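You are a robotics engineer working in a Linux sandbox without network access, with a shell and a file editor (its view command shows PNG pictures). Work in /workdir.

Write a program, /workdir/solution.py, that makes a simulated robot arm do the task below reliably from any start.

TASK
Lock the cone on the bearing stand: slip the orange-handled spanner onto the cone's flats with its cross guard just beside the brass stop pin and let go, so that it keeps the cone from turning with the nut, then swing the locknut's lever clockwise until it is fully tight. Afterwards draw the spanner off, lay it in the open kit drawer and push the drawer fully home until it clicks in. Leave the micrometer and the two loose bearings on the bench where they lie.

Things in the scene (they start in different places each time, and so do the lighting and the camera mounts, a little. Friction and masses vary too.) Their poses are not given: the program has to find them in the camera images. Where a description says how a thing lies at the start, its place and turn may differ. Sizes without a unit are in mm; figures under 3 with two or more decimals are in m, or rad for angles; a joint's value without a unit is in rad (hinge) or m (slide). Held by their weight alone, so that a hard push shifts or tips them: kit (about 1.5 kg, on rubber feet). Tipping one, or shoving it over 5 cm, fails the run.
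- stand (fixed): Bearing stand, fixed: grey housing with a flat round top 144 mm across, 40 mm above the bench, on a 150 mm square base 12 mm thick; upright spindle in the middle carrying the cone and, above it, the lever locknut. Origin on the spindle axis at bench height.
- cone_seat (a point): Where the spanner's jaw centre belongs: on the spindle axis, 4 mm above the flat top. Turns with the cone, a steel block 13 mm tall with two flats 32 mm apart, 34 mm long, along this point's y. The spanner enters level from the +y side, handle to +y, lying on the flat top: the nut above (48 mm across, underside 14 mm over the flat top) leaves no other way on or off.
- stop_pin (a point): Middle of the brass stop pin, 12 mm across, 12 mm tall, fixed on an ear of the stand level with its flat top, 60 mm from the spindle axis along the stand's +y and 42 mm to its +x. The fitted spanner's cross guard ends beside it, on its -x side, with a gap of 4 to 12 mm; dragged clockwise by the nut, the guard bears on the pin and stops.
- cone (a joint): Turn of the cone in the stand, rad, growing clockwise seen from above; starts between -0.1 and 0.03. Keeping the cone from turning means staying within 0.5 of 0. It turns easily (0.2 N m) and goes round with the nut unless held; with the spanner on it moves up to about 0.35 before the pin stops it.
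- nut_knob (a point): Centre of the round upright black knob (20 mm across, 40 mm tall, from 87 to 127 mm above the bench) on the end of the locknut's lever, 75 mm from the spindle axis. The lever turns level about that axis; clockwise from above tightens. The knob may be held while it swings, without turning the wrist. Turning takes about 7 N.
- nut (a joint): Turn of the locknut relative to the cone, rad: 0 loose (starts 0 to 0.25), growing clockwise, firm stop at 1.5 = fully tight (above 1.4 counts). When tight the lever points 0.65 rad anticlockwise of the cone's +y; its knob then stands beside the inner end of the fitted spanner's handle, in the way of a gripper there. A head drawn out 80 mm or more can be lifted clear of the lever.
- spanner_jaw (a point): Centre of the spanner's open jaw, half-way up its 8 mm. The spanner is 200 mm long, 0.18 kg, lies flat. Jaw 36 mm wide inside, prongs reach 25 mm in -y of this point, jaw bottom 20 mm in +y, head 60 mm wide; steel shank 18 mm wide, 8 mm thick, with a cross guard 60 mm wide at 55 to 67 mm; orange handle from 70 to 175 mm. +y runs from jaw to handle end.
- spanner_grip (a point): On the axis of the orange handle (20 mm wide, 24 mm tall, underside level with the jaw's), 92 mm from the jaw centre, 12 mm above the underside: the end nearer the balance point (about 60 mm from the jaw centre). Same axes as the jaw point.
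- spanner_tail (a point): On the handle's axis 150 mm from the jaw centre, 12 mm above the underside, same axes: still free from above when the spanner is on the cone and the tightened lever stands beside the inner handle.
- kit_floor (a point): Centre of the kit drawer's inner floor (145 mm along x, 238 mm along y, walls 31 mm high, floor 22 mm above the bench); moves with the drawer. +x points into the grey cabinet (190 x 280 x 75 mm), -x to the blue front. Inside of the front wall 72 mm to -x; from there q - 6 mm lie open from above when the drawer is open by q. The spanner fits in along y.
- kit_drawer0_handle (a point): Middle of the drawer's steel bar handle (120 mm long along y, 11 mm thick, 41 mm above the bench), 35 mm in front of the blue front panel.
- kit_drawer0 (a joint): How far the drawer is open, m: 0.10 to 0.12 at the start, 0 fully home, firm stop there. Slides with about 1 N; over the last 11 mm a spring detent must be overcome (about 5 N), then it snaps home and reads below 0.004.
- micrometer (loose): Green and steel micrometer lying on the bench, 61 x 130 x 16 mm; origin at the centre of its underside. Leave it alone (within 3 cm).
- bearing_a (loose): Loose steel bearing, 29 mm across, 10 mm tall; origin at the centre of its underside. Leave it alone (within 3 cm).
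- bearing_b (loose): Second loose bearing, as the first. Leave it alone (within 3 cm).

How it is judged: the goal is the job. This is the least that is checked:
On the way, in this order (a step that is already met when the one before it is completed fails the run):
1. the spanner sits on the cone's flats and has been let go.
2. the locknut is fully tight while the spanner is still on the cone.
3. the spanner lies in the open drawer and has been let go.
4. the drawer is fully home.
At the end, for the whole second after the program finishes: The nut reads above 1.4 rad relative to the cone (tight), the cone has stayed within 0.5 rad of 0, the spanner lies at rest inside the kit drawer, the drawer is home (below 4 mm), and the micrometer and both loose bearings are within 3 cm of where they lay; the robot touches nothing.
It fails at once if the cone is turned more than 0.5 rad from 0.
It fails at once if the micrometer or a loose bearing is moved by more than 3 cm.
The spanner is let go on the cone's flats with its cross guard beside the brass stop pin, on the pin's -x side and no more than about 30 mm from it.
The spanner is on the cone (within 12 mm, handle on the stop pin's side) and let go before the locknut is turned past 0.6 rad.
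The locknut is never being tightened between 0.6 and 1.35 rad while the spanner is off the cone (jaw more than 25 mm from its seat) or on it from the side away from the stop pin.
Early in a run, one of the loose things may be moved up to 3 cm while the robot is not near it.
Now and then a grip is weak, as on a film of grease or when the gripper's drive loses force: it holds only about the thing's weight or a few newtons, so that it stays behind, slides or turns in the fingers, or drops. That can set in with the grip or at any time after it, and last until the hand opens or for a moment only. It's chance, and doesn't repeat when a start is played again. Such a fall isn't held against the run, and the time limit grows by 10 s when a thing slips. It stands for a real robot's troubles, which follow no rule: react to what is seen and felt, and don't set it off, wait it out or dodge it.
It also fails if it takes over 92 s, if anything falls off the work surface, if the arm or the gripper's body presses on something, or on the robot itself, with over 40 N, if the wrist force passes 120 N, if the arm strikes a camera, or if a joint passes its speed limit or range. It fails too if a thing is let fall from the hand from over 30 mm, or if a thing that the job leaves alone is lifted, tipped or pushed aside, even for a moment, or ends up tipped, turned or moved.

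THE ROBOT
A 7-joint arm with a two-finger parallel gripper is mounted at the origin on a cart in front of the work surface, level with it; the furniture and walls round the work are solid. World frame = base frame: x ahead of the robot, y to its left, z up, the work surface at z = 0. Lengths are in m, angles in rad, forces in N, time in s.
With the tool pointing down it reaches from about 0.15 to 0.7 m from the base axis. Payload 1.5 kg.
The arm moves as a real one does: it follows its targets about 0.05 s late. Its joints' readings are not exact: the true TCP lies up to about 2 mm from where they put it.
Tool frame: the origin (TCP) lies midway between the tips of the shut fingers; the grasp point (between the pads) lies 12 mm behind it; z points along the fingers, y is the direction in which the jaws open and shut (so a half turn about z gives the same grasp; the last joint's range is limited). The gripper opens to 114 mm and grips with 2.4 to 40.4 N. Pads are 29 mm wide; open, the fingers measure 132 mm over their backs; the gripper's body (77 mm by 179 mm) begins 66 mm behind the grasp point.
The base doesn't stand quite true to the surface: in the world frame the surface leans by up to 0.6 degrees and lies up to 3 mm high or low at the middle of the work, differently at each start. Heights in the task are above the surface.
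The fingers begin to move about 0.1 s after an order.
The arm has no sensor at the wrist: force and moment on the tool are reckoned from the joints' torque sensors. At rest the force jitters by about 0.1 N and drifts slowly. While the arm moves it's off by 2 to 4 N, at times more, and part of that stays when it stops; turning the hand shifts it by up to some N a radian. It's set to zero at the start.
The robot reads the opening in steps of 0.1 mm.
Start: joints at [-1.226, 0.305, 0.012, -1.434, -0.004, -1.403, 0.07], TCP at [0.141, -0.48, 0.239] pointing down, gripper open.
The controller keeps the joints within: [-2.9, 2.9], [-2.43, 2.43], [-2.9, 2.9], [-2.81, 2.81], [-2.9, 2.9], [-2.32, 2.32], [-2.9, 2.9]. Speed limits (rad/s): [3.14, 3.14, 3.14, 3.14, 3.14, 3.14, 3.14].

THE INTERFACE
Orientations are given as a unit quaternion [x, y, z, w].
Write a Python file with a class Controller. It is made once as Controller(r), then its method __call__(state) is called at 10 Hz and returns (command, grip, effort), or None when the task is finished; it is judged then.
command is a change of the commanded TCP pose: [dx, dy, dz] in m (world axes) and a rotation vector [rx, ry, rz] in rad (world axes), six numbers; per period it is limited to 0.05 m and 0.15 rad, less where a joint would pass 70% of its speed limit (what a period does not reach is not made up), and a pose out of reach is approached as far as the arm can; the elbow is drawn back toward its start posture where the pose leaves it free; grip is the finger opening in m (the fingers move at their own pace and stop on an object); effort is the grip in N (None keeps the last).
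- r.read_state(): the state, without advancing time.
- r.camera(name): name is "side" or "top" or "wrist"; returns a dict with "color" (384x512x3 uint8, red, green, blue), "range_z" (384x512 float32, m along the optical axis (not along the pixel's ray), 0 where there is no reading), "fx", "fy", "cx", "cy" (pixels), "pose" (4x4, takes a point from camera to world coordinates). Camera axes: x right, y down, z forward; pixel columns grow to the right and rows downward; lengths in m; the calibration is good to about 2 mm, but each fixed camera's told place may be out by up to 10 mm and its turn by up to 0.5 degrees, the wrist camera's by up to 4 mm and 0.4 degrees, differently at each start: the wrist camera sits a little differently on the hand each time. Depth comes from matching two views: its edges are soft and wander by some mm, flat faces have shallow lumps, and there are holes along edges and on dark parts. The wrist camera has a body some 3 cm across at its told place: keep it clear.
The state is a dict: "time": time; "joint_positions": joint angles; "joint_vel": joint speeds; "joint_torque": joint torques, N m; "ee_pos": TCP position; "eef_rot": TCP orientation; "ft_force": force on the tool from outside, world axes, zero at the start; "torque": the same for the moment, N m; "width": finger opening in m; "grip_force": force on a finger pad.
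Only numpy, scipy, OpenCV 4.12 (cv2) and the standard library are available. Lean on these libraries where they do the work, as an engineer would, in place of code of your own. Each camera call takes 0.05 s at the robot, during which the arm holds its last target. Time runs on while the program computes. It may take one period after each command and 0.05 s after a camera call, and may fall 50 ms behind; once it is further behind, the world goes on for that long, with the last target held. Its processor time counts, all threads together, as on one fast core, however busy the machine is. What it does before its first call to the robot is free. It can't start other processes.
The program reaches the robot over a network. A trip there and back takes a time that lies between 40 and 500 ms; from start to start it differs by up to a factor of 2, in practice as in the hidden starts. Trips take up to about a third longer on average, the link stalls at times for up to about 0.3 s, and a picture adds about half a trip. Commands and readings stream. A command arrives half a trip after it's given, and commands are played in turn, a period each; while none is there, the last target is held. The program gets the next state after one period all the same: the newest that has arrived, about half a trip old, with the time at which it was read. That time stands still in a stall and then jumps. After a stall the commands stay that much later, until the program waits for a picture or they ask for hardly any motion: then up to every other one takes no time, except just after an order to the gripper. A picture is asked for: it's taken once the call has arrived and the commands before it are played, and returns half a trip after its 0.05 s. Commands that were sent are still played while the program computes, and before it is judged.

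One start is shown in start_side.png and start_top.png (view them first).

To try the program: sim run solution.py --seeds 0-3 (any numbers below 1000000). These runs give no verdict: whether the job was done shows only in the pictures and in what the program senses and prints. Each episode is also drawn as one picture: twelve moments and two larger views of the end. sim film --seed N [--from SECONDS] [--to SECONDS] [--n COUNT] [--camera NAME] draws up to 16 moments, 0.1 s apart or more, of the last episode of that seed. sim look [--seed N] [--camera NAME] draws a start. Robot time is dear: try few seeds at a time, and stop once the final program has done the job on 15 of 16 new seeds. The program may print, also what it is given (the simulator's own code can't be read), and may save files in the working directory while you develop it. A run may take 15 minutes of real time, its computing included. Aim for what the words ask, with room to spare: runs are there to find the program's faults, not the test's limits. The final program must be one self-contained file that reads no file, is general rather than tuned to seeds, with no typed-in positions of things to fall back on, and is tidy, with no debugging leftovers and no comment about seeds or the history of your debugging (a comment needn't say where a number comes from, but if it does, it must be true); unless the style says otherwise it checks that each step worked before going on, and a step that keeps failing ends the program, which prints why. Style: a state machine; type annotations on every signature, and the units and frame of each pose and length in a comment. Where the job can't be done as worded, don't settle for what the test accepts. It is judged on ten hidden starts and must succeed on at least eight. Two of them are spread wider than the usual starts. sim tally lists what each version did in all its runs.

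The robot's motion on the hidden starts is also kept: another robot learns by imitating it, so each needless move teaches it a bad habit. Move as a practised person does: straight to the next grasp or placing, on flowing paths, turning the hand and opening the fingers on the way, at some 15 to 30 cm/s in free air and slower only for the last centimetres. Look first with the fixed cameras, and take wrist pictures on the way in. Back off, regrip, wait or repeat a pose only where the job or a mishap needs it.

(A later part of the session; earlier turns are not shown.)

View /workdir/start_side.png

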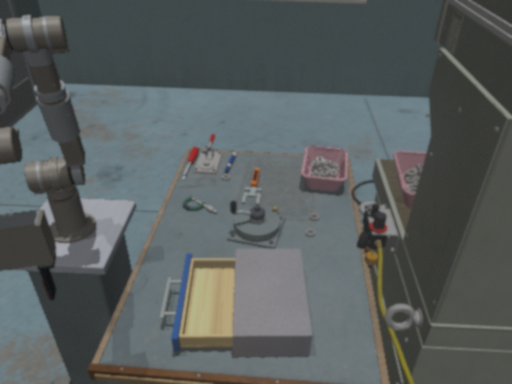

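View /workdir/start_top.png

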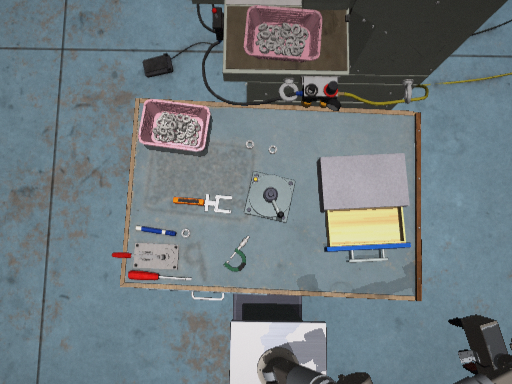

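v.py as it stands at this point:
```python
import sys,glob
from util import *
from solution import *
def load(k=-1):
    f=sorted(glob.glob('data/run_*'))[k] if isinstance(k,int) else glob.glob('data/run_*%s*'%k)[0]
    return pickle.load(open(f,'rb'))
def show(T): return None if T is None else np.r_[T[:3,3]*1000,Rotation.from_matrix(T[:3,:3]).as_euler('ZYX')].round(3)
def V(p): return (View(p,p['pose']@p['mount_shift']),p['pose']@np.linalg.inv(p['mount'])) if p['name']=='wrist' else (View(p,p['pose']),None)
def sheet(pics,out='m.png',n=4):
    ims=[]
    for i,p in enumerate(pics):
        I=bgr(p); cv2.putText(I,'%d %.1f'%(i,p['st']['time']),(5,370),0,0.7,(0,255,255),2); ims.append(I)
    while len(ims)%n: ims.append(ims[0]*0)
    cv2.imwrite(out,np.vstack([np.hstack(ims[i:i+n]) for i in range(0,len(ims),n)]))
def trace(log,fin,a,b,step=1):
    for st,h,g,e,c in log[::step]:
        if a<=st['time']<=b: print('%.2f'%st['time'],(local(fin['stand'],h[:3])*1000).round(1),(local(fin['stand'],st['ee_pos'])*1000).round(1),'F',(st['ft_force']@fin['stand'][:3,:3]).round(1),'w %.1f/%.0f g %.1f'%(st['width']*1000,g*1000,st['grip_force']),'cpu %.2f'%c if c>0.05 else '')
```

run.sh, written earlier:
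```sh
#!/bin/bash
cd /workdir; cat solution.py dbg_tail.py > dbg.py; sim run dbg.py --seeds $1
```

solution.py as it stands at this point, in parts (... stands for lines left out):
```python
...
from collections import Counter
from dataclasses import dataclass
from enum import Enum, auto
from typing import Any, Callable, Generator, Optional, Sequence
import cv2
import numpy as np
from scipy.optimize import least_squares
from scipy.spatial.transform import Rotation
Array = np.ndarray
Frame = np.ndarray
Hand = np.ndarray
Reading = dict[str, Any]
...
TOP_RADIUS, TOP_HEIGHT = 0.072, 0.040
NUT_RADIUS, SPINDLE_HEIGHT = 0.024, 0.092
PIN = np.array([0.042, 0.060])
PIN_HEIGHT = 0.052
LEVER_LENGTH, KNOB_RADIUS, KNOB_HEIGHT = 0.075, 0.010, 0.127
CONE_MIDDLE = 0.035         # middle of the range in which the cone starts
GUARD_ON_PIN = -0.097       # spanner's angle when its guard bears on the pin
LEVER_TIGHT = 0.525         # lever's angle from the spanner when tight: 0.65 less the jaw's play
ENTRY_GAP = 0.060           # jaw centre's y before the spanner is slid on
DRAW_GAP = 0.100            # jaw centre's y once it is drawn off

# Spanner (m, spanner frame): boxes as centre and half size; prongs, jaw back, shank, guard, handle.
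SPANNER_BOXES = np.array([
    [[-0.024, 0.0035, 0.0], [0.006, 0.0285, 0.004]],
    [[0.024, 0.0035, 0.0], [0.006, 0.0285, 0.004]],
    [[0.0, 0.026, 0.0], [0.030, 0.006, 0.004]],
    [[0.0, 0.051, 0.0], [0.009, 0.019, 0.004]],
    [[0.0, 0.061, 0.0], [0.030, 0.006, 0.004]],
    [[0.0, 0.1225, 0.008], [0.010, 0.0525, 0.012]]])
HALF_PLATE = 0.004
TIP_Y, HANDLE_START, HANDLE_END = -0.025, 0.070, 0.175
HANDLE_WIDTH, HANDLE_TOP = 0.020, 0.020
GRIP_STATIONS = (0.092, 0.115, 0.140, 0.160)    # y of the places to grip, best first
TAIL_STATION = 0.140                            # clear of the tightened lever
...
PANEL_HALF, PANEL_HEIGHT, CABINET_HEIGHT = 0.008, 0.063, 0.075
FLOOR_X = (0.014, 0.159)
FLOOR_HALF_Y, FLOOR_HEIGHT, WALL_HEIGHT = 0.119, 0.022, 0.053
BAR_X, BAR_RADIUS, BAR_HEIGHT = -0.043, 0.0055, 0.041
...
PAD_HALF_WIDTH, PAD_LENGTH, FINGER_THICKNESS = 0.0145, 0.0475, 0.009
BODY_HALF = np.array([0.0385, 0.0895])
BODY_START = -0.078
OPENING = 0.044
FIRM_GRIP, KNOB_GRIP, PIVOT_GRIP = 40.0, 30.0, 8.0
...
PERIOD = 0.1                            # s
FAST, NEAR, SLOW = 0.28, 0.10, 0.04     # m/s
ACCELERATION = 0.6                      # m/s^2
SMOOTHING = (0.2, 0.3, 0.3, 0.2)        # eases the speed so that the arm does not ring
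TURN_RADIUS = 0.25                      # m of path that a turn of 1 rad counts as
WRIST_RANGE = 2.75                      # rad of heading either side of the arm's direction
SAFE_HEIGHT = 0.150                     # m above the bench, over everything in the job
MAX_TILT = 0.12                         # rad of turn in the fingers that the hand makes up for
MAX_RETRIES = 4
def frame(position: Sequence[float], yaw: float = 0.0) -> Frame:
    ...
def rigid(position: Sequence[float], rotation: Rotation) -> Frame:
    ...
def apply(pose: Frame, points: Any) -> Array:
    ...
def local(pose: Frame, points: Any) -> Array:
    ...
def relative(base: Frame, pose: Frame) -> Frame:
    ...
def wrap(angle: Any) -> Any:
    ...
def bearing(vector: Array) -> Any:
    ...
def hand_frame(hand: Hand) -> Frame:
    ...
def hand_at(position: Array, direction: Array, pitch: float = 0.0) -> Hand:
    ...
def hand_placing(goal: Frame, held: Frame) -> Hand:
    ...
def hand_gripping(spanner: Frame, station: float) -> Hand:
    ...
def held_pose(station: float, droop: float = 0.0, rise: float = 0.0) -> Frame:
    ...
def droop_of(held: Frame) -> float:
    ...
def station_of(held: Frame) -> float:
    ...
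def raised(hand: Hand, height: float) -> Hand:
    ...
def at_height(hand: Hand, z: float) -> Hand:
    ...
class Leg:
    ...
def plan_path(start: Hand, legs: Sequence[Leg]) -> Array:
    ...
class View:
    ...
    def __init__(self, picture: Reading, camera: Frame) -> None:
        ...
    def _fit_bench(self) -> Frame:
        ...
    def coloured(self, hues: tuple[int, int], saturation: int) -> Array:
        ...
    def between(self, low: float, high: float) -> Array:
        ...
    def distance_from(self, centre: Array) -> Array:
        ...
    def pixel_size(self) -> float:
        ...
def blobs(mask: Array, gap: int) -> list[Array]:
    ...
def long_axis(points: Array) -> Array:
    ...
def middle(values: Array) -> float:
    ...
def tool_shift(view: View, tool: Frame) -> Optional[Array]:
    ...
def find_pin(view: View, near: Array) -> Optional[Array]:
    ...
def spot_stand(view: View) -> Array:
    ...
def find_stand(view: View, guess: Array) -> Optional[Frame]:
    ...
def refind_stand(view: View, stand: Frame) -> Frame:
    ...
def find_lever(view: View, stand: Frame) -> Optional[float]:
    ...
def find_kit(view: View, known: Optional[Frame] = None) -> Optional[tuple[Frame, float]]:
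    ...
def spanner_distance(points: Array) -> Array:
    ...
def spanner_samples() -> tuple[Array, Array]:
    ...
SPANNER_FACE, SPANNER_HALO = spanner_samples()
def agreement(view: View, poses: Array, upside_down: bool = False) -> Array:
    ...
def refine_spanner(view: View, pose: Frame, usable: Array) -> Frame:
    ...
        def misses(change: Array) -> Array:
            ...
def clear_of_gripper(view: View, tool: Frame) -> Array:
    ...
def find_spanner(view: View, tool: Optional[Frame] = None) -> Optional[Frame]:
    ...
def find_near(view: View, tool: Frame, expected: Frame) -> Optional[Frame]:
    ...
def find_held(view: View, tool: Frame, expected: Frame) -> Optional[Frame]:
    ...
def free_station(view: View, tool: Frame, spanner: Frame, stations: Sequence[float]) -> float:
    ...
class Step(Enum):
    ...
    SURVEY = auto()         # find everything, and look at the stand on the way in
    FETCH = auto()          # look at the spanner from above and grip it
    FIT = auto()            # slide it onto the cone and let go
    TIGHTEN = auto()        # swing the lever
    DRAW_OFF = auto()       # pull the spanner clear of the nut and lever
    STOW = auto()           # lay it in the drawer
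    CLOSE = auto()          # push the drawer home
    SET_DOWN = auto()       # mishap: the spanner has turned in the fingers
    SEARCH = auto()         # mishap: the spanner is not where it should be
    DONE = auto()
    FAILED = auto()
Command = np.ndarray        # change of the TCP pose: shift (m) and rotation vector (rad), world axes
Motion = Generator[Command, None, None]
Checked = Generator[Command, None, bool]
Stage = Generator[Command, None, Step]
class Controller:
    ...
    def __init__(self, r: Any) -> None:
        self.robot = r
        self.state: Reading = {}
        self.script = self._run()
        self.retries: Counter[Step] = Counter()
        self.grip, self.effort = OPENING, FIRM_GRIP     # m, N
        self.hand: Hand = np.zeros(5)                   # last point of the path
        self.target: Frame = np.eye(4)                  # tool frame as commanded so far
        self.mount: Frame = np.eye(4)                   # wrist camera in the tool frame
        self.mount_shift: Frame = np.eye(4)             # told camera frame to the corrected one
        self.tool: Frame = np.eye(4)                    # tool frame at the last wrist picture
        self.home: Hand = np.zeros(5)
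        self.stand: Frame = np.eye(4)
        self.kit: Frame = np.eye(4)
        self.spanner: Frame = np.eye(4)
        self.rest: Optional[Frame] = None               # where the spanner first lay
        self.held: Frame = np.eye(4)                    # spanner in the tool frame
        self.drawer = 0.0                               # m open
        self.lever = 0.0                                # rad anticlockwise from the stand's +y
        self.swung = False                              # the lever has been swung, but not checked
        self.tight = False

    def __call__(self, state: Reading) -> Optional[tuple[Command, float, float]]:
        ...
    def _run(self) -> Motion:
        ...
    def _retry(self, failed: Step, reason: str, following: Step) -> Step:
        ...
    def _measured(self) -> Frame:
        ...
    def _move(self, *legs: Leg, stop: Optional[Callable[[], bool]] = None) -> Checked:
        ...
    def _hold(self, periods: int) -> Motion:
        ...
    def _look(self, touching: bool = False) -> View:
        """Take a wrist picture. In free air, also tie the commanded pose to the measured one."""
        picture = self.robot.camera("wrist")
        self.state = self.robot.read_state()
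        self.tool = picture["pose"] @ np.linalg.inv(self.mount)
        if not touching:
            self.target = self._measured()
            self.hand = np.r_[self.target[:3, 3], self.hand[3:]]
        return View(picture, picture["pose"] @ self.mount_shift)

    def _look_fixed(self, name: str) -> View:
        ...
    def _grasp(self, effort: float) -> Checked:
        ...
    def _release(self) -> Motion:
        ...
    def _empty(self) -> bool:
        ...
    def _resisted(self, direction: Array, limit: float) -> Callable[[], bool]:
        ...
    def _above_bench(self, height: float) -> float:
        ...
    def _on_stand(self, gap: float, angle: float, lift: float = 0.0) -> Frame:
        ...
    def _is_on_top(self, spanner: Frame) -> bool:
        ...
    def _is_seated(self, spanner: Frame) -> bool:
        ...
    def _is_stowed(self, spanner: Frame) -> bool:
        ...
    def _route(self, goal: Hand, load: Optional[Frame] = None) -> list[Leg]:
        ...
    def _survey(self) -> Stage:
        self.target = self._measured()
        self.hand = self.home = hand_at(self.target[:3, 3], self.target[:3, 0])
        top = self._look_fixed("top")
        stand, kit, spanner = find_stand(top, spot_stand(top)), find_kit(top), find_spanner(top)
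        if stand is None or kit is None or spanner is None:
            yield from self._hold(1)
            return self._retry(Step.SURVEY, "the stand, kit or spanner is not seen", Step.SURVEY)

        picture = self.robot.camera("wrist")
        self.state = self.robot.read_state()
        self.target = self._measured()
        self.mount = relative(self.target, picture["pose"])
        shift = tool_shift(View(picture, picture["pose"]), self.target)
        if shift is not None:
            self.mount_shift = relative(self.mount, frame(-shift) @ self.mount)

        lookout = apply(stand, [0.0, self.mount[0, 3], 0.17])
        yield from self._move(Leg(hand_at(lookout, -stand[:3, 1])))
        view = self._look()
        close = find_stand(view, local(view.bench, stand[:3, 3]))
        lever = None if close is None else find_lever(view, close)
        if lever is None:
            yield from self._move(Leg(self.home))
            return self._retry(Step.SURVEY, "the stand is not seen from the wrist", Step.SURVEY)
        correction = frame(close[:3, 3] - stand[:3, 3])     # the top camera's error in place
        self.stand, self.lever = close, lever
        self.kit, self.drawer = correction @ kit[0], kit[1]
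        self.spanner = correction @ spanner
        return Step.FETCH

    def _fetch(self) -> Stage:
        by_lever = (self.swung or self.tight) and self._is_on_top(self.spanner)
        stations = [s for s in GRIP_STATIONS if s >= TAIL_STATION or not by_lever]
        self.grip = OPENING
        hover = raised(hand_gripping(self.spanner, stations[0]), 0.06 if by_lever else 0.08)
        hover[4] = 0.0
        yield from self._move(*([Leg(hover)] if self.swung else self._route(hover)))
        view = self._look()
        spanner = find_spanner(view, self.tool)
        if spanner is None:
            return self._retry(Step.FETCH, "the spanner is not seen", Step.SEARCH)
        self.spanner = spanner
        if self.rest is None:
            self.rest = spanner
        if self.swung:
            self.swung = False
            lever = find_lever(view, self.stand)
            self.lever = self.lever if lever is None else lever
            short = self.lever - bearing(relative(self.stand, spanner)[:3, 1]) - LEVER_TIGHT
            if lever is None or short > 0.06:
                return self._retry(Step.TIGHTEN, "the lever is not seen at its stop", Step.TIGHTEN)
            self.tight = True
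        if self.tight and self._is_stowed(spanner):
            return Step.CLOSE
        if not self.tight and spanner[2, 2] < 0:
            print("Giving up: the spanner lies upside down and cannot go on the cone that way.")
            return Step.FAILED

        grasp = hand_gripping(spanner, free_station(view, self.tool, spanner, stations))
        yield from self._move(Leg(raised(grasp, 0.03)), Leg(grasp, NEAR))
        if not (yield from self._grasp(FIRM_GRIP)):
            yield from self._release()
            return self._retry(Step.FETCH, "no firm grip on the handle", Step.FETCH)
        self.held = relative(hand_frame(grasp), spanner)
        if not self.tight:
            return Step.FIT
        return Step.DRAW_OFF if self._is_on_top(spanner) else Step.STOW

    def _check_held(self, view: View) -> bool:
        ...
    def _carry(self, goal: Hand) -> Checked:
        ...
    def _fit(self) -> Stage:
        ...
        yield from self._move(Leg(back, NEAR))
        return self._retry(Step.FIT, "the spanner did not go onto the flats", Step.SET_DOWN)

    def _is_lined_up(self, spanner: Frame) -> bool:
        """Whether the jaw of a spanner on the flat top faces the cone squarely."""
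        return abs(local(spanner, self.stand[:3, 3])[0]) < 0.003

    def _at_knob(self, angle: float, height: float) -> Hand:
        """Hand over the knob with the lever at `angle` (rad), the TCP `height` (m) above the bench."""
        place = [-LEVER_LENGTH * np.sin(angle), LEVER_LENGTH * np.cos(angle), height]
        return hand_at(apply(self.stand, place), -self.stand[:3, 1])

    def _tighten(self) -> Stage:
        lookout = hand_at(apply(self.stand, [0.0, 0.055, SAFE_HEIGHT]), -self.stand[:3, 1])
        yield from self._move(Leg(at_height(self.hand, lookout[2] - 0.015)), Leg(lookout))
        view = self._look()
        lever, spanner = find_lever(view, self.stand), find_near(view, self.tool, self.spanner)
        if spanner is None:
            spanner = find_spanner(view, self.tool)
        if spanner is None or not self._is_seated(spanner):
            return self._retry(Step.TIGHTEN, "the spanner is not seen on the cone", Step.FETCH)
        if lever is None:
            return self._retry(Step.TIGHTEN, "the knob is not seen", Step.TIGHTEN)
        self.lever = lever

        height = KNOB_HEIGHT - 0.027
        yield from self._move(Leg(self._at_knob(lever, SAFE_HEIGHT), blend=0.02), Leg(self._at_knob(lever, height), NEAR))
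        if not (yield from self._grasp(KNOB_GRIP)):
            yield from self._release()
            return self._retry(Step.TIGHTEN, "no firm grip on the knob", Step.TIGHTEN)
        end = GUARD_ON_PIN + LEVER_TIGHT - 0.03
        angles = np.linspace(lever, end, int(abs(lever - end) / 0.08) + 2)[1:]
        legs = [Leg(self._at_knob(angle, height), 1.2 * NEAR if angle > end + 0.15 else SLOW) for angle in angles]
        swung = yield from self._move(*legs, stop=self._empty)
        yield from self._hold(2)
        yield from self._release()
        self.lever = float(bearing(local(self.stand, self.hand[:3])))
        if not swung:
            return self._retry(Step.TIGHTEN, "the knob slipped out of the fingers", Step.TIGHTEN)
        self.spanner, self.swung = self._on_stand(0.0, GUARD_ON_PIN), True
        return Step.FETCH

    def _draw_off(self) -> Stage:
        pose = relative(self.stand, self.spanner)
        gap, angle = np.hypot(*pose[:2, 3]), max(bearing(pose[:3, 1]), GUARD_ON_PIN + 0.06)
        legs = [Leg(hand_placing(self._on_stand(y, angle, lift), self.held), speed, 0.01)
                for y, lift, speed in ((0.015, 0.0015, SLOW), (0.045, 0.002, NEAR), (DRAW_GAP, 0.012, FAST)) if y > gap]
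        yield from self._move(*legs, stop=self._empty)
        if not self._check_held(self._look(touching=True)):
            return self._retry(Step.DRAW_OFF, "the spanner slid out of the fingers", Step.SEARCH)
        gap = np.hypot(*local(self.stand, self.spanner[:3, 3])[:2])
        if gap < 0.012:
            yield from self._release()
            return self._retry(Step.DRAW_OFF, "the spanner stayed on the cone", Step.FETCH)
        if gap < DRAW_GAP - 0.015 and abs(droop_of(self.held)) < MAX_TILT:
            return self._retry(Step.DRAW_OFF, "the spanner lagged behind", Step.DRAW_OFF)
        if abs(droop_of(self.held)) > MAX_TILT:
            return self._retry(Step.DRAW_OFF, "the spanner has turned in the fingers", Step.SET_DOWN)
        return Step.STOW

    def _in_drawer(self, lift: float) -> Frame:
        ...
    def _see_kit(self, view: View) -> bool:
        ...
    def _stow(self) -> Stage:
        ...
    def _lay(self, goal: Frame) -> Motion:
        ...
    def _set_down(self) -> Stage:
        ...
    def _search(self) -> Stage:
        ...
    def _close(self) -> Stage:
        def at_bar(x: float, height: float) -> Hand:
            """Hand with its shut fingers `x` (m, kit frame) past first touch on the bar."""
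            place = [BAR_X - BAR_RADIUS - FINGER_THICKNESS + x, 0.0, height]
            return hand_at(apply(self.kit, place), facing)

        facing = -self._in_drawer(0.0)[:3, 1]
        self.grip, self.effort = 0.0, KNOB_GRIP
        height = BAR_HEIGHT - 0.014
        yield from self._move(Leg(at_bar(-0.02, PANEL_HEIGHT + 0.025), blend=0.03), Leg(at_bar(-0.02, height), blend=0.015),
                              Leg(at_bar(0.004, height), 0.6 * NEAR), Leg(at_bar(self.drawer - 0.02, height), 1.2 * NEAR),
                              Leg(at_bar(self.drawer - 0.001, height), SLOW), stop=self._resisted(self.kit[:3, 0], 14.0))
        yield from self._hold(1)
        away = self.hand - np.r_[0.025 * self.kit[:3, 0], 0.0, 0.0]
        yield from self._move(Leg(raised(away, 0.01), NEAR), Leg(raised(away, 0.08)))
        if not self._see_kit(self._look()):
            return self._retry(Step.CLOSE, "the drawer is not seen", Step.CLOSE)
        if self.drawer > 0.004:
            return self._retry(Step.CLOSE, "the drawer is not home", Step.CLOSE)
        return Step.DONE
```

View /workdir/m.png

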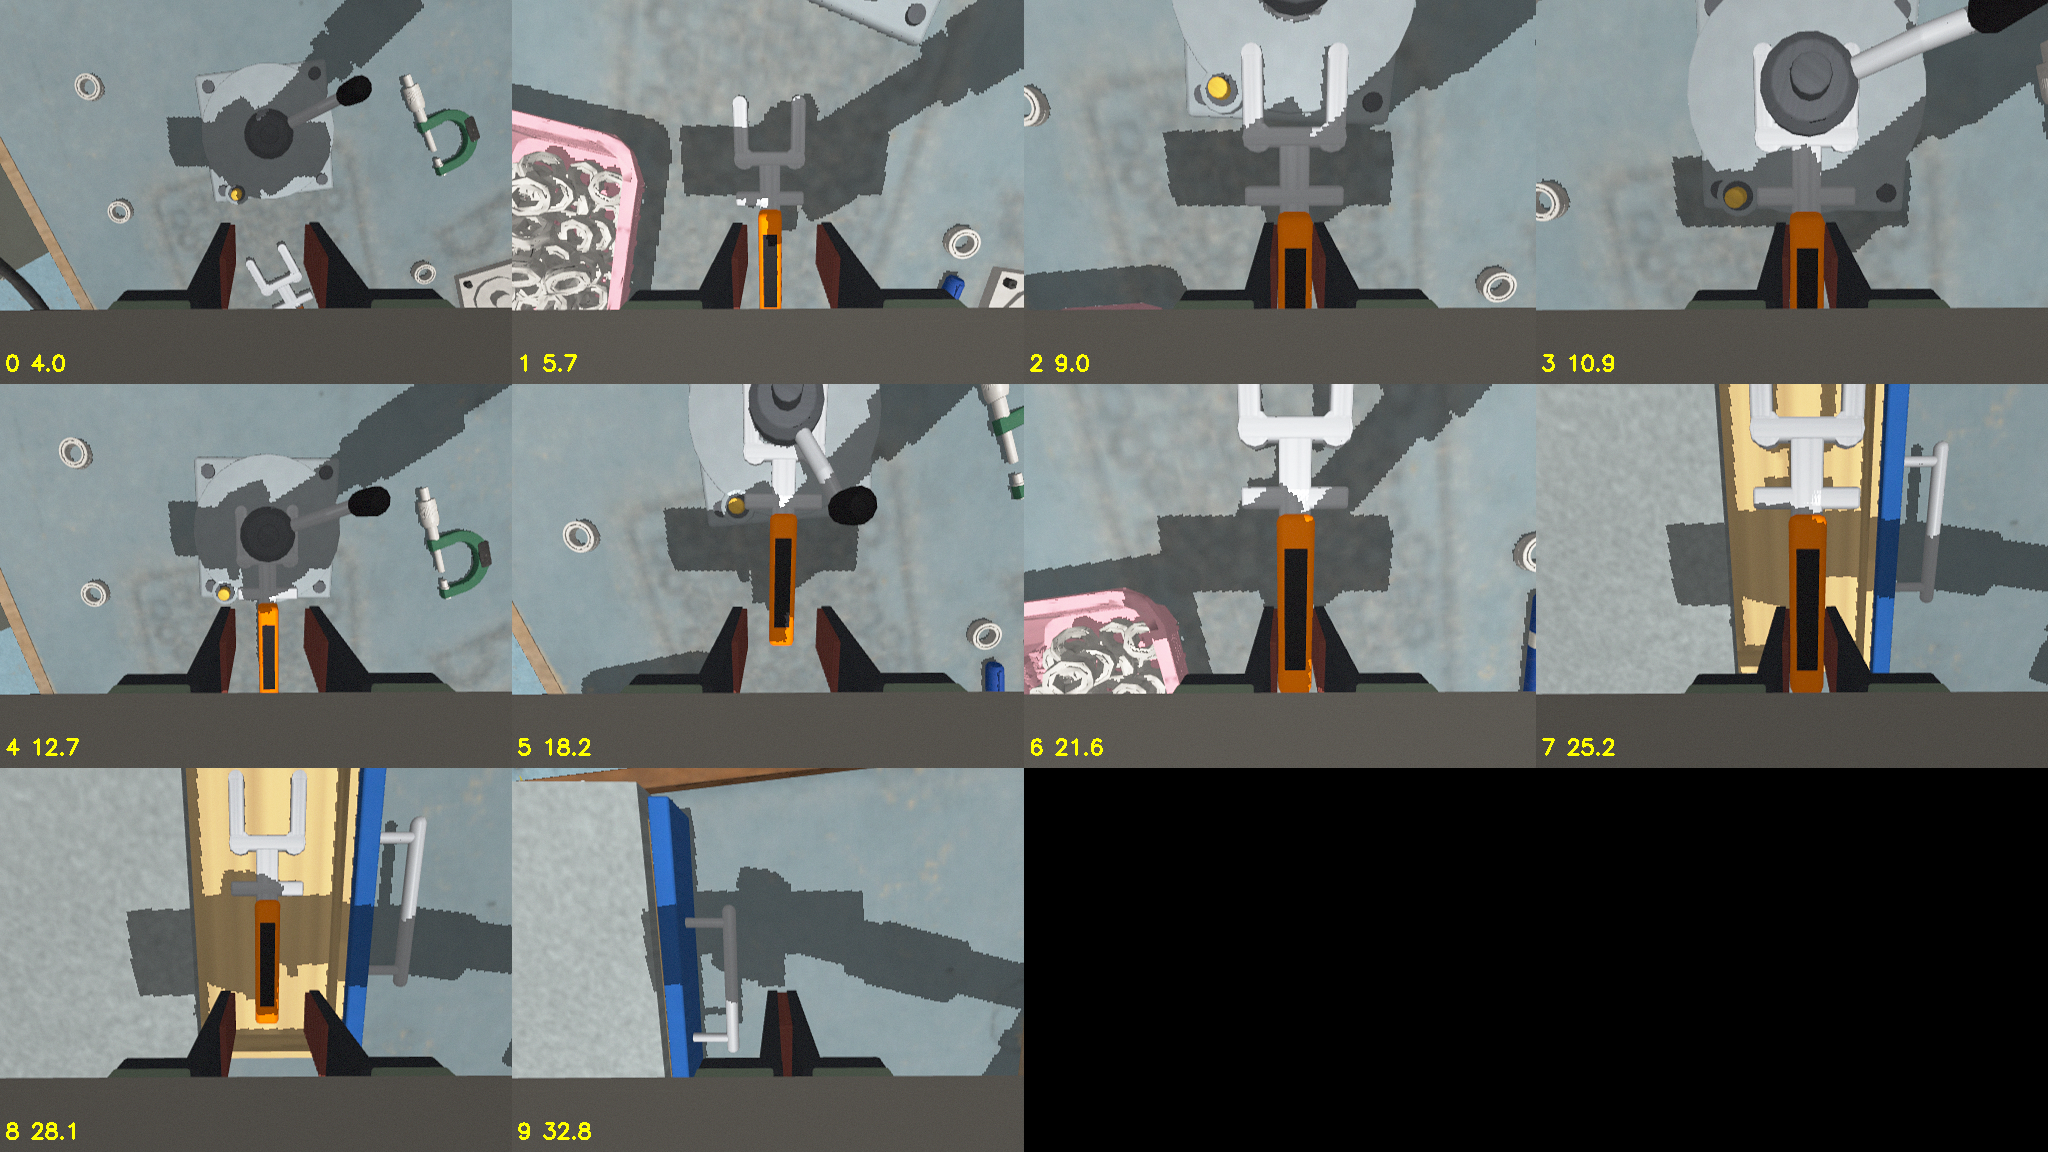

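```bash
cd /workdir; python - <<'E'
s=open('solution.py').read()
a=s.index("    def _at_knob("); b=s.index("    def _draw_off(")
s=s[:a]+'''    def _at_knob(self, angle: float, height: float) -> Hand:
        """Hand at the knob with the lever at `angle` (rad), the TCP `height` (m) above the bench.
        It turns with the lever, so that a pad pushes the knob and the knob does not roll out."""
        place = apply(self.stand @ frame(np.zeros(3), angle), [0.0, LEVER_LENGTH, height])
        return hand_at(place, -(self.stand @ frame(np.zeros(3), angle - LEVER_END))[:3, 1])

    def _tighten(self) -> Stage:
        hover = self._at_knob(self.lever, SAFE_HEIGHT)
        clear = at_height(self.hand + 0.2 * (hover - self.hand) * [0, 0, 0, 1, 1], hover[2] - 0.012)
        yield from self._move(Leg(clear), Leg(hover))
        view = self._look()
        lever, spanner = find_lever(view, self.stand), find_near(view, self.tool, self.spanner)
        if spanner is None:
            spanner = find_spanner(view, self.tool)
        if spanner is None or not self._is_seated(spanner):
            return self._retry(Step.TIGHTEN, "the spanner is not seen on the cone", Step.FETCH)
        if lever is None:
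            return self._retry(Step.TIGHTEN, "the knob is not seen", Step.TIGHTEN)
        self.lever = lever

        height = KNOB_HEIGHT - 0.027
        yield from self._move(Leg(self._at_knob(lever, KNOB_HEIGHT)), Leg(self._at_knob(lever, height), NEAR))
        if not (yield from self._grasp(KNOB_GRIP)):
            yield from self._release()
            return self._retry(Step.TIGHTEN, "no firm grip on the knob", Step.TIGHTEN)

        # The arm yields about 1 mm per N, so the path runs past the stop to press the nut home.
        end = LEVER_END - LEVER_PRESS
        angles = np.linspace(lever, end, int(abs(lever - end) / 0.08) + 2)[1:]
        legs = [Leg(self._at_knob(angle, height), FAST if angle > LEVER_END else 2 * SLOW) for angle in angles]
        onward = (self.stand @ frame(np.zeros(3), LEVER_END))[:3, 0]
        stopped = self._resisted(onward, 22.0)
        yield from self._move(*legs, stop=lambda: self._empty() or stopped())
        yield from self._hold(2)
        lost = self._empty()
        self.lever = LEVER_END if not lost else float(bearing(local(self.stand, self.state["ee_pos"])))
        self.grip = OPENING
        yield from self._move(Leg(self._at_knob(self.lever, height)))
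        if lost:
            return self._retry(Step.TIGHTEN, "the knob slipped out of the fingers", Step.TIGHTEN)
        self.spanner, self.swung = self._on_stand(0.0, GUARD_ON_PIN), True
        return Step.FETCH

'''+s[b:]
s=s.replace("""LEVER_TIGHT = 0.525         # lever's angle from the spanner when tight: 0.65 less the jaw's play
""","""LEVER_TIGHT = 0.50          # lever's angle from the spanner when tight: 0.65 less the jaw's play
LEVER_END = GUARD_ON_PIN + LEVER_TIGHT
LEVER_PRESS = 0.25          # how far the swing is commanded past that end
""")
s=s.replace("""        yield from self._move(*([Leg(hover)] if self.swung else self._route(hover)))
""","""        if self.swung:      # the open fingers back off the knob first
            back = self.hand - np.r_[0.04 * hand_frame(self.hand)[:3, 0], 0.0, 0.0]
            yield from self._move(Leg(back, blend=0.015), Leg(hover))
        else:
            yield from self._move(*self._route(hover))
""")
s=s.replace('''        """Take a wrist picture. In free air, also tie the commanded pose to the measured one."""''','''        """Take a wrist picture. In free air, also trim the commanded pose to the measured one:
        by a running mean, as the arm still sways a little, but at once after a move that fell short."""''')
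s=s.replace("""            self.target = self._measured()
            self.hand = np.r_[self.target[:3, 3], self.hand[3:]]
""","""            self.trims += 1
            error = relative(self.target, self._measured())
            share = 1.0 if np.linalg.norm(error[:3, 3]) > 0.008 else 1.0 / min(self.trims, 4)
            turn = Rotation.from_matrix(error[:3, :3]).as_rotvec()
            self.target = self.target @ rigid(share * error[:3, 3], Rotation.from_rotvec(share * turn))
            self.hand = np.r_[self.target[:3, 3], self.hand[3:]]
""")
s=s.replace("""        self.mount: Frame = np.eye(4) ""","""        self.trims = 0
        self.mount: Frame = np.eye(4) """)
s=s.replace("""Leg(at_bar(self.drawer - 0.02, height), 1.2 * NEAR),
                              Leg(at_bar(self.drawer - 0.001, height), SLOW), stop=self._resisted(self.kit[:3, 0], 14.0))
        yield from self._hold(1)""","""Leg(at_bar(self.drawer - 0.012, height), 1.5 * NEAR),
                              Leg(at_bar(self.drawer + press, height), SLOW), stop=self._resisted(self.kit[:3, 0], 14.0))
        yield from self._hold(1)""")
s=s.replace("""        height = BAR_HEIGHT - 0.014
""","""        height = BAR_HEIGHT - 0.014
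        press = 0.005 + 0.003 * self.retries[Step.CLOSE]    # m past home, as the arm yields at the detent
""")
open('solution.py','w').write(s)
E
cat >> v.py <<'E'
def summary(k):
    log,pics,fin=load(k); S=fin['stand']
    print('== stand',show(S),'kit',show(fin['kit']))
    for i,p in enumerate(pics):
        if p['name']!='wrist' or i<2: continue
        v,t=V(p); s=find_near(v,t,t@p['held']); w='held'
        if s is None: s=find_spanner(v,t); w='free'
        lv=find_lever(v,S); kk=find_kit(v,p['kit'])
        print(i,'%.1f'%p['st']['time'],'err',((p['st']['ee_pos']-p['target'][:3,3])*1000).round(1),w,None if s is None else (show(relative(S,s)),'ag %.2f'%agreement(v,s[None])[0],'droop %.3f st %.0f'%(droop_of(relative(t,s)),1000*station_of(relative(t,s))) if w=='held' else ''),'lev',lv and round(lv,3),'q',kk and (show(kk[0])[:4],round(kk[1]*1000,1)))
E
./run.sh 1-2;python -c "
from v import *
log,pics,fin=load(-2); sheet(pics[2:]); trace(log,fin,13.5,21);summary(-2);summary(-1)
"
```

View /workdir/m.png

```text
seed 1: ran (36.32 s, 0.1 s of it while the program computed)
  peaks (forces smoothed over 0.04 s; joint_speed as a share of its limit): {'wrist_N': 18.96, 'joint_speed': 0.42}
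  printed:
      0.0 s  SURVEY
      3.9 s  FETCH
      7.3 s  FIT
     11.3 s  TIGHTEN
     19.9 s  FETCH
     22.8 s  DRAW_OFF
     24.6 s  STOW
     30.6 s  CLOSE
     35.0 s  DONE
    saved run_1799221702.39.pkl shift [0.0013 0.0028 0.0042] drawer -0.0004 lever 0.375
seed 2: ran (36.69 s, 0.1 s of it while the program computed)
  peaks (forces smoothed over 0.04 s; joint_speed as a share of its limit): {'wrist_N': 17.19, 'joint_speed': 0.47}
  printed:
      0.0 s  SURVEY
      3.9 s  FETCH
      7.5 s  FIT
     11.4 s  TIGHTEN
     19.9 s  FETCH
     22.9 s  DRAW_OFF
     24.6 s  STOW
     31.0 s  CLOSE
     35.4 s  DONE
    saved run_1799221702.59.pkl shift [ 0.0024 -0.0005  0.0031] drawer -0.0005 lever 0.383
seed 1 drawn, picture: /workdir/pics/film_6_1.png
seed 2 drawn, picture: /workdir/pics/film_6_2.png
2 run
13.57 [-64.1 -36.7 149.9] [-59.2 -33.6 149.9] F [ 0.7  3.8 -1.1] w 44.0/44 g 0.0 
13.68 [-64.6 -37.7 150. ] [-60.9 -37.4 150.3] F [2.7 4.8 0.1] w 44.0/44 g 0.0 
13.77 [-64.7 -37.9 150. ] [-61.6 -38.7 150.5] F [ 3.8  4.4 -2.3] w 44.0/44 g 0.0 
13.85 [-64.6 -38.6 149.6] [-62.4 -40.1 150.5] F [ 2.4  5.9 -0.5] w 44.0/44 g 0.0 
14.14 [-64.5 -38.5 147.5] [-63.7 -38.5 150. ] F [2.2 4.5 0.3] w 44.0/44 g 0.0 
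14.24 [-64.5 -38.5 142.6] [-63.1 -36.4 149.8] F [2.9 4.5 0.2] w 44.0/44 g 0.0 
14.34 [-64.5 -38.4 134.3] [-62.8 -35.1 149. ] F [0.5 3.5 0.3] w 44.0/44 g 0.0 
14.43 [-64.4 -38.4 124.3] [-62.6 -35.3 146.3] F [ 1.6  4.8 -0.8] w 44.0/44 g 0.0 
14.53 [-64.4 -38.4 114.5] [-63.1 -36.5 138.4] F [3.  4.7 0.5] w 44.0/44 g 0.0 
14.63 [-64.4 -38.4 107. ] [-63.5 -37.1 127.7] F [1.8 5.4 1.1] w 44.0/44 g 0.0 
14.73 [-64.4 -38.4 102.5] [-63.8 -37.3 116.9] F [1.8 3.6 1.1] w 44.0/44 g 0.0 
14.84 [-64.4 -38.4 100.5] [-64.  -37.5 107.8] F [ 2.5  5.6 -0.4] w 44.0/44 g 0.0 
14.92 [-64.4 -38.4 100. ] [-64.2 -37.6 103.8] F [0.8 5.9 1.3] w 44.0/44 g 0.0 
15.04 [-64.4 -38.4 100. ] [-64.  -37.7 100.5] F [ 1.3  3.8 -0.5] w 44.0/0 g 0.0 
15.14 [-64.4 -38.4 100. ] [-64.  -37.7  99.8] F [1.2 2.7 1. ] w 44.0/0 g 0.0 
15.23 [-64.4 -38.4 100. ] [-64.4 -37.6  99.6] F [ 1.8  3.7 -0.6] w 43.1/0 g 0.0 
15.33 [-64.4 -38.4 100. ] [-64.8 -37.4  99.3] F [ 1.8  3.7 -0.8] w 34.5/0 g 0.0 
15.43 [-64.4 -38.4 100. ] [-65.2 -37.3  99. ] F [2.6 3.8 0.2] w 23.5/0 g 0.0 
15.53 [-64.5 -38.2 100. ] [-65.3 -38.1  98.8] F [ 2.1  4.9 -0.5] w 19.5/0 g 30.0 
15.63 [-64.9 -37.6 100. ] [-65.2 -38.   99. ] F [ 1.1  3.4 -1.1] w 19.5/0 g 30.0 
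15.72 [-65.8 -35.9 100. ] [-65.2 -38.   99.1] F [ 1.   4.4 -1.5] w 19.5/0 g 30.0 
15.83 [-67.3 -32.9 100. ] [-65.1 -37.9  99.1] F [ 0.8  4.7 -2.1] w 19.5/0 g 30.0 
15.93 [-69.4 -28.3 100. ] [-65.7 -37.   99.2] F [ 1.1  4.3 -0.3] w 19.5/0 g 30.0 
16.03 [-71.6 -22.1 100. ] [-66.7 -35.   99.2] F [-2.   3.4  1. ] w 19.5/0 g 30.0 
16.12 [-73.4 -14.9 100. ] [-68.4 -31.9  98.9] F [-0.3  3.2  2.9] w 19.5/0 g 30.0 
16.23 [-74.6  -7.1 100. ] [-70.7 -26.4  98.9] F [-1.3  3.5  3.5] w 19.5/0 g 30.0 
16.34 [-74.9   0.9 100. ] [-73.1 -18.9  98.9] F [-1.6  1.9  4.2] w 19.5/0 g 30.0 
16.43 [-74.4   8.8 100. ] [-74.2 -13.4  99. ] F [-1.2  4.   2.6] w 19.5/0 g 30.0 
16.54 [-73.1  16.7 100. ] [-75.3  -4.6  99. ] F [-1.4  2.9  3.5] w 19.5/0 g 30.0 
16.63 [-70.9  24.4 100. ] [-75.4   2.9  99. ] F [-1.6  3.3  2.1] w 19.5/0 g 30.0 
16.73 [-67.9  31.8 100. ] [-74.4  11.   99.2] F [-0.5  1.5 -0.5] w 19.5/0 g 30.0 
16.83 [-64.1  38.8 100. ] [-72.9  18.9  99.2] F [ 1.2  2.2 -1.9] w 19.5/0 g 30.0 
16.93 [-59.6  45.4 100. ] [-70.8  25.9  99.1] F [ 1.3  1.4 -2.2] w 19.5/0 g 30.0 
17.03 [-54.4  51.5 100. ] [-67.4  33.9  99. ] F [ 2.6  1.  -1.7] w 19.5/0 g 30.0 
17.14 [-48.8  56.9 100. ] [-63.   41.5  99. ] F [ 0.5  0.9 -2.1] w 19.5/0 g 30.0 
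17.24 [-43.1  61.3 100. ] [-58.3  48.   99. ] F [-0.2 -0.4 -2. ] w 19.5/0 g 30.0 
17.34 [-38.   64.6 100. ] [-52.9  53.9  98.9] F [ 0.6 -0.8 -4.1] w 19.5/0 g 30.0 
17.43 [-34.   66.8 100. ] [-47.8  58.5  98.9] F [-0.4 -0.6 -2.1] w 19.5/0 g 30.0 
17.52 [-31.   68.2 100. ] [-43.3  62.   98.9] F [-0.3 -0.9 -1.8] w 19.5/0 g 30.0 
17.64 [-28.6  69.3 100. ] [-37.5  65.7  98.8] F [-0.8 -0.3 -2.1] w 19.5/0 g 30.0 
17.74 [-26.5  70.1 100. ] [-34.   67.6  98.8] F [-0.5  1.  -1.7] w 19.5/0 g 30.0 
17.83 [-24.3  70.9 100. ] [-31.5  68.8  98.9] F [ 0.1  0.6 -0.6] w 19.5/0 g 30.0 
17.93 [-22.2  71.6 100. ] [-29.2  69.8  98.9] F [-2.   0.9 -1.1] w 19.5/0 g 30.0 
18.04 [-20.   72.2 100. ] [-27.9  70.3  98.9] F [-2.   0.2 -1.8] w 19.5/0 g 30.0 
18.13 [-17.8  72.8 100. ] [-27.1  70.4  98.9] F [-3.  -1.  -0.8] w 19.5/0 g 30.0 
18.23 [-15.5  73.3 100. ] [-26.4  70.5  98.9] F [-5.8 -1.8  1.4] w 19.4/0 g 30.0 
18.34 [-13.6  73.7 100. ] [-25.9  70.5  98.8] F [-7.9  0.1  3.4] w 19.4/0 g 30.0 
18.44 [-12.3  74.  100. ] [-25.4  70.5  98.7] F [-11.6   0.2   3.1] w 19.4/0 g 30.0 
18.53 [-11.6  74.1 100. ] [-24.9  70.5  98.6] F [-11.1   0.1   4.4] w 19.5/0 g 30.0 
18.63 [-11.4  74.1 100. ] [-24.6  70.6  98.5] F [-12.1  -0.6   4.9] w 19.5/0 g 30.0 
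18.74 [-11.4  74.1 100. ] [-24.4  70.6  98.4] F [-13.2  -1.8   4.6] w 19.5/0 g 30.0 
18.83 [-11.4  74.1 100. ] [-24.3  70.7  98.3] F [-14.   -0.8   6.4] w 19.5/0 g 30.0 
18.93 [-11.6  74.1 100. ] [-24.2  70.8  98.1] F [-15.   -0.8   9. ] w 19.5/44 g 30.0 
19.03 [-12.2  73.9 100. ] [-24.2  71.   97.8] F [-15.7  -0.9  10.7] w 19.5/44 g 30.0 
19.14 [-13.9  73.4 100. ] [-23.9  71.2  97.7] F [-15.8  -0.8  11.7] w 19.5/44 g 30.0 
19.23 [-16.7  72.6 100. ] [-21.8  69.8  97.8] F [-10.6  -0.8   6.8] w 25.7/44 g 5.0 
19.33 [-20.4  71.6 100. ] [-17.2  68.4  98.1] F [-4.8 -2.5  2.2] w 36.3/44 g 2.4 
19.43 [-24.1  70.5 100. ] [-15.3  68.4  98.4] F [-2.4 -1.6  0.5] w 42.8/44 g 0.8 
19.54 [-27.   69.7 100. ] [-16.  74.  98.] F [-0.1  0.7 -0.2] w 43.9/44 g 0.0 
19.63 [-28.6  69.2 100. ] [-18.9  75.1  98.1] F [ 0.7  1.4 -0.6] w 44.0/44 g 0.0 
19.74 [-29.3  69.  100. ] [-23.3  72.8  98.2] F [ 0.3 -0.5 -1. ] w 44.0/44 g 0.0 
19.83 [-29.4  69.  100. ] [-25.4  71.4  98.3] F [ 0.7  0.1 -0.3] w 44.0/44 g 0.0 
19.93 [-29.4  69.6 100. ] [-27.3  70.4  98.6] F [1.  0.6 0.1] w 44.0/44 g 0.0 
20.04 [-29.4  72.2 100. ] [-28.2  69.8  99.1] F [ 0.6  0.6 -0.6] w 44.0/44 g 0.0 
20.13 [-29.4  78.6 100. ] [-28.5  69.9  99.5] F [ 0.8  1.3 -0.9] w 44.0/44 g 0.0 
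20.24 [-29.4  88.7  99.9] [-28.8  70.6  99.7] F [-0.3  0.4 -1. ] w 44.0/44 g 0.0 
20.33 [-28.7 101.3 100. ] [-29.   73.4  99.9] F [ 0.8  0.9 -1.6] w 44.0/44 g 0.0 
20.43 [-22.5 113.3 100.7] [-29.   81.9  99.9] F [ 1.3 -1.1 -0.9] w 44.0/44 g 0.0 
20.54 [-12.1 121.4 101.9] [-28.5  95.3  99.9] F [ 1.5 -1.   1. ] w 44.0/44 g 0.0 
20.64 [ -2.  128.7 103.2] [-27.2 109.3 100.6] F [-1.5  0.2  1.1] w 44.0/44 g 0.0 
20.73 [  6.  134.4 104.1] [-19.4 122.2 102.7] F [-0.1  3.1 -0.6] w 44.0/44 g 0.0 
20.84 [ 10.7 137.8 104.7] [ -7.9 129.2 104.6] F [ 0.5 -0.2 -1.2] w 44.0/44 g 0.0 
20.93 [ 12.6 139.2 104.9] [  0.6 135.5 105.6] F [1.1 0.7 0.5] w 44.0/44 g 0.0 
== stand [571.128  39.298  -2.934   0.274   0.009   0.004] kit [ 472.389 -263.257   -1.756    0.063    0.008    0.004]
2 3.9 err [-1.2 -4.9  2.2] free None lev 2.103 q None
3 5.7 err [-1.7  3.5 -0.2] free (array([-48.095, 167.185,   3.931,  -0.544,  -0.001,   0.   ]), 'ag 0.97', '') lev None q None
4 9.1 err [0.3 4.  0.2] held (array([ 0.901, 60.223, 60.701,  0.043, -0.003,  0.001]), 'ag 0.71', 'droop -0.002 st 94') lev None q None
5 11.0 err [ 0.6 -0.9 -0.2] held (array([-0.391, -1.274, 44.85 ,  0.028, -0.001, -0.001]), 'ag 0.60', 'droop -0.004 st 94') lev 0.343 q None
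6 14.0 err [ 1.2 -2.2  0.1] free (array([-0.44 ,  0.089, 44.1  ,  0.031,  0.005,  0.002]), 'ag 0.81', '') lev 2.108 q None
7 21.3 err [-1.2  2.1  0.2] free (array([ 0.657, -0.246, 44.446, -0.096, -0.003, -0.003]), 'ag 0.82', '') lev 0.375 q None
8 24.6 err [ 0.5  0.9 -0.2] held (array([  4.499, 101.284,  55.807,  -0.038,  -0.007,   0.004]), 'ag 0.82', 'droop 0.003 st 140') lev None q None
9 27.9 err [ 0.1  0.6 -0. ] held (array([-230.501, -323.454,  109.922,   -0.204,   -0.01 ,    0.006]), 'ag 0.81', 'droop 0.003 st 140') lev None q (array([ 366.363, -270.768,   -1.291,    0.063]), 105.4)
10 30.6 err [ 0.1  0.3 -0.5] free (array([-233.631, -330.368,   26.296,   -0.212,   -0.001,    0.003]), 'ag 0.95', '') lev None q (array([ 366.07 , -270.538,   -1.203,    0.063]), 105.8)
11 35.0 err [-0.4 -0.1 -0.4] free None lev None q (array([ 472.389, -263.257,   -1.756,    0.063]), -0.4)
== stand [556.726   4.618  -3.086  -0.207   0.005   0.006] kit [ 536.221 -282.06    -5.521    0.028    0.002    0.01 ]
2 3.9 err [-4.2 -0.4  0.6] free None lev 2.011 q None
3 5.9 err [ 0.5  0.2 -0.1] free (array([ 19.518, 217.988,   4.443,   0.24 ,   0.001,   0.   ]), 'ag 0.92', '') lev None q None
4 9.2 err [-0.3  0.6 -0.3] held (array([-2.247, 59.629, 60.776,  0.036, -0.002,  0.002]), 'ag 0.72', 'droop 0.001 st 92') lev None q None
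5 11.1 err [ 0.3 -2.4 -0.3] held (array([ 0.162, -2.713, 45.049,  0.025, -0.004, -0.003]), 'ag 0.58', 'droop -0.001 st 92') lev 0.334 q None
6 14.1 err [ 0.4 -1.2  1.4] free (array([ 0.187, -0.276, 43.608,  0.037,  0.   , -0.001]), 'ag 0.81', '') lev 2.022 q (array([ 428.559, -307.037,   -4.605,    0.031]), 108.0)
7 21.3 err [-0.3  2.  -0.3] free (array([ 0.529,  0.234, 44.415, -0.095, -0.002, -0.004]), 'ag 0.82', '') lev 0.383 q None
8 24.6 err [-0.7  1.2 -0.5] held (array([  2.813, 102.079,  55.695,  -0.033,   0.001,   0.003]), 'ag 0.79', 'droop 0.002 st 139') lev None q None
9 27.9 err [-0.7 -0.3  0.1] held (array([   5.677, -393.587,  109.899,    0.229,   -0.002,    0.005]), 'ag 0.82', 'droop 0.004 st 139') lev None q (array([ 427.974, -284.448,   -5.229,    0.032]), 106.7)
10 31.0 err [ 0.  -0.3 -0.8] free (array([  14.213, -367.622,   25.588,    0.24 ,   -0.001,    0.002]), 'ag 0.95', '') lev None q (array([ 428.117, -284.582,   -5.136,    0.031]), 106.8)
11 35.4 err [-0.3 -0.  -0.7] free None lev None q (array([ 536.221, -282.06 ,   -5.521,    0.028]), -0.5)
```

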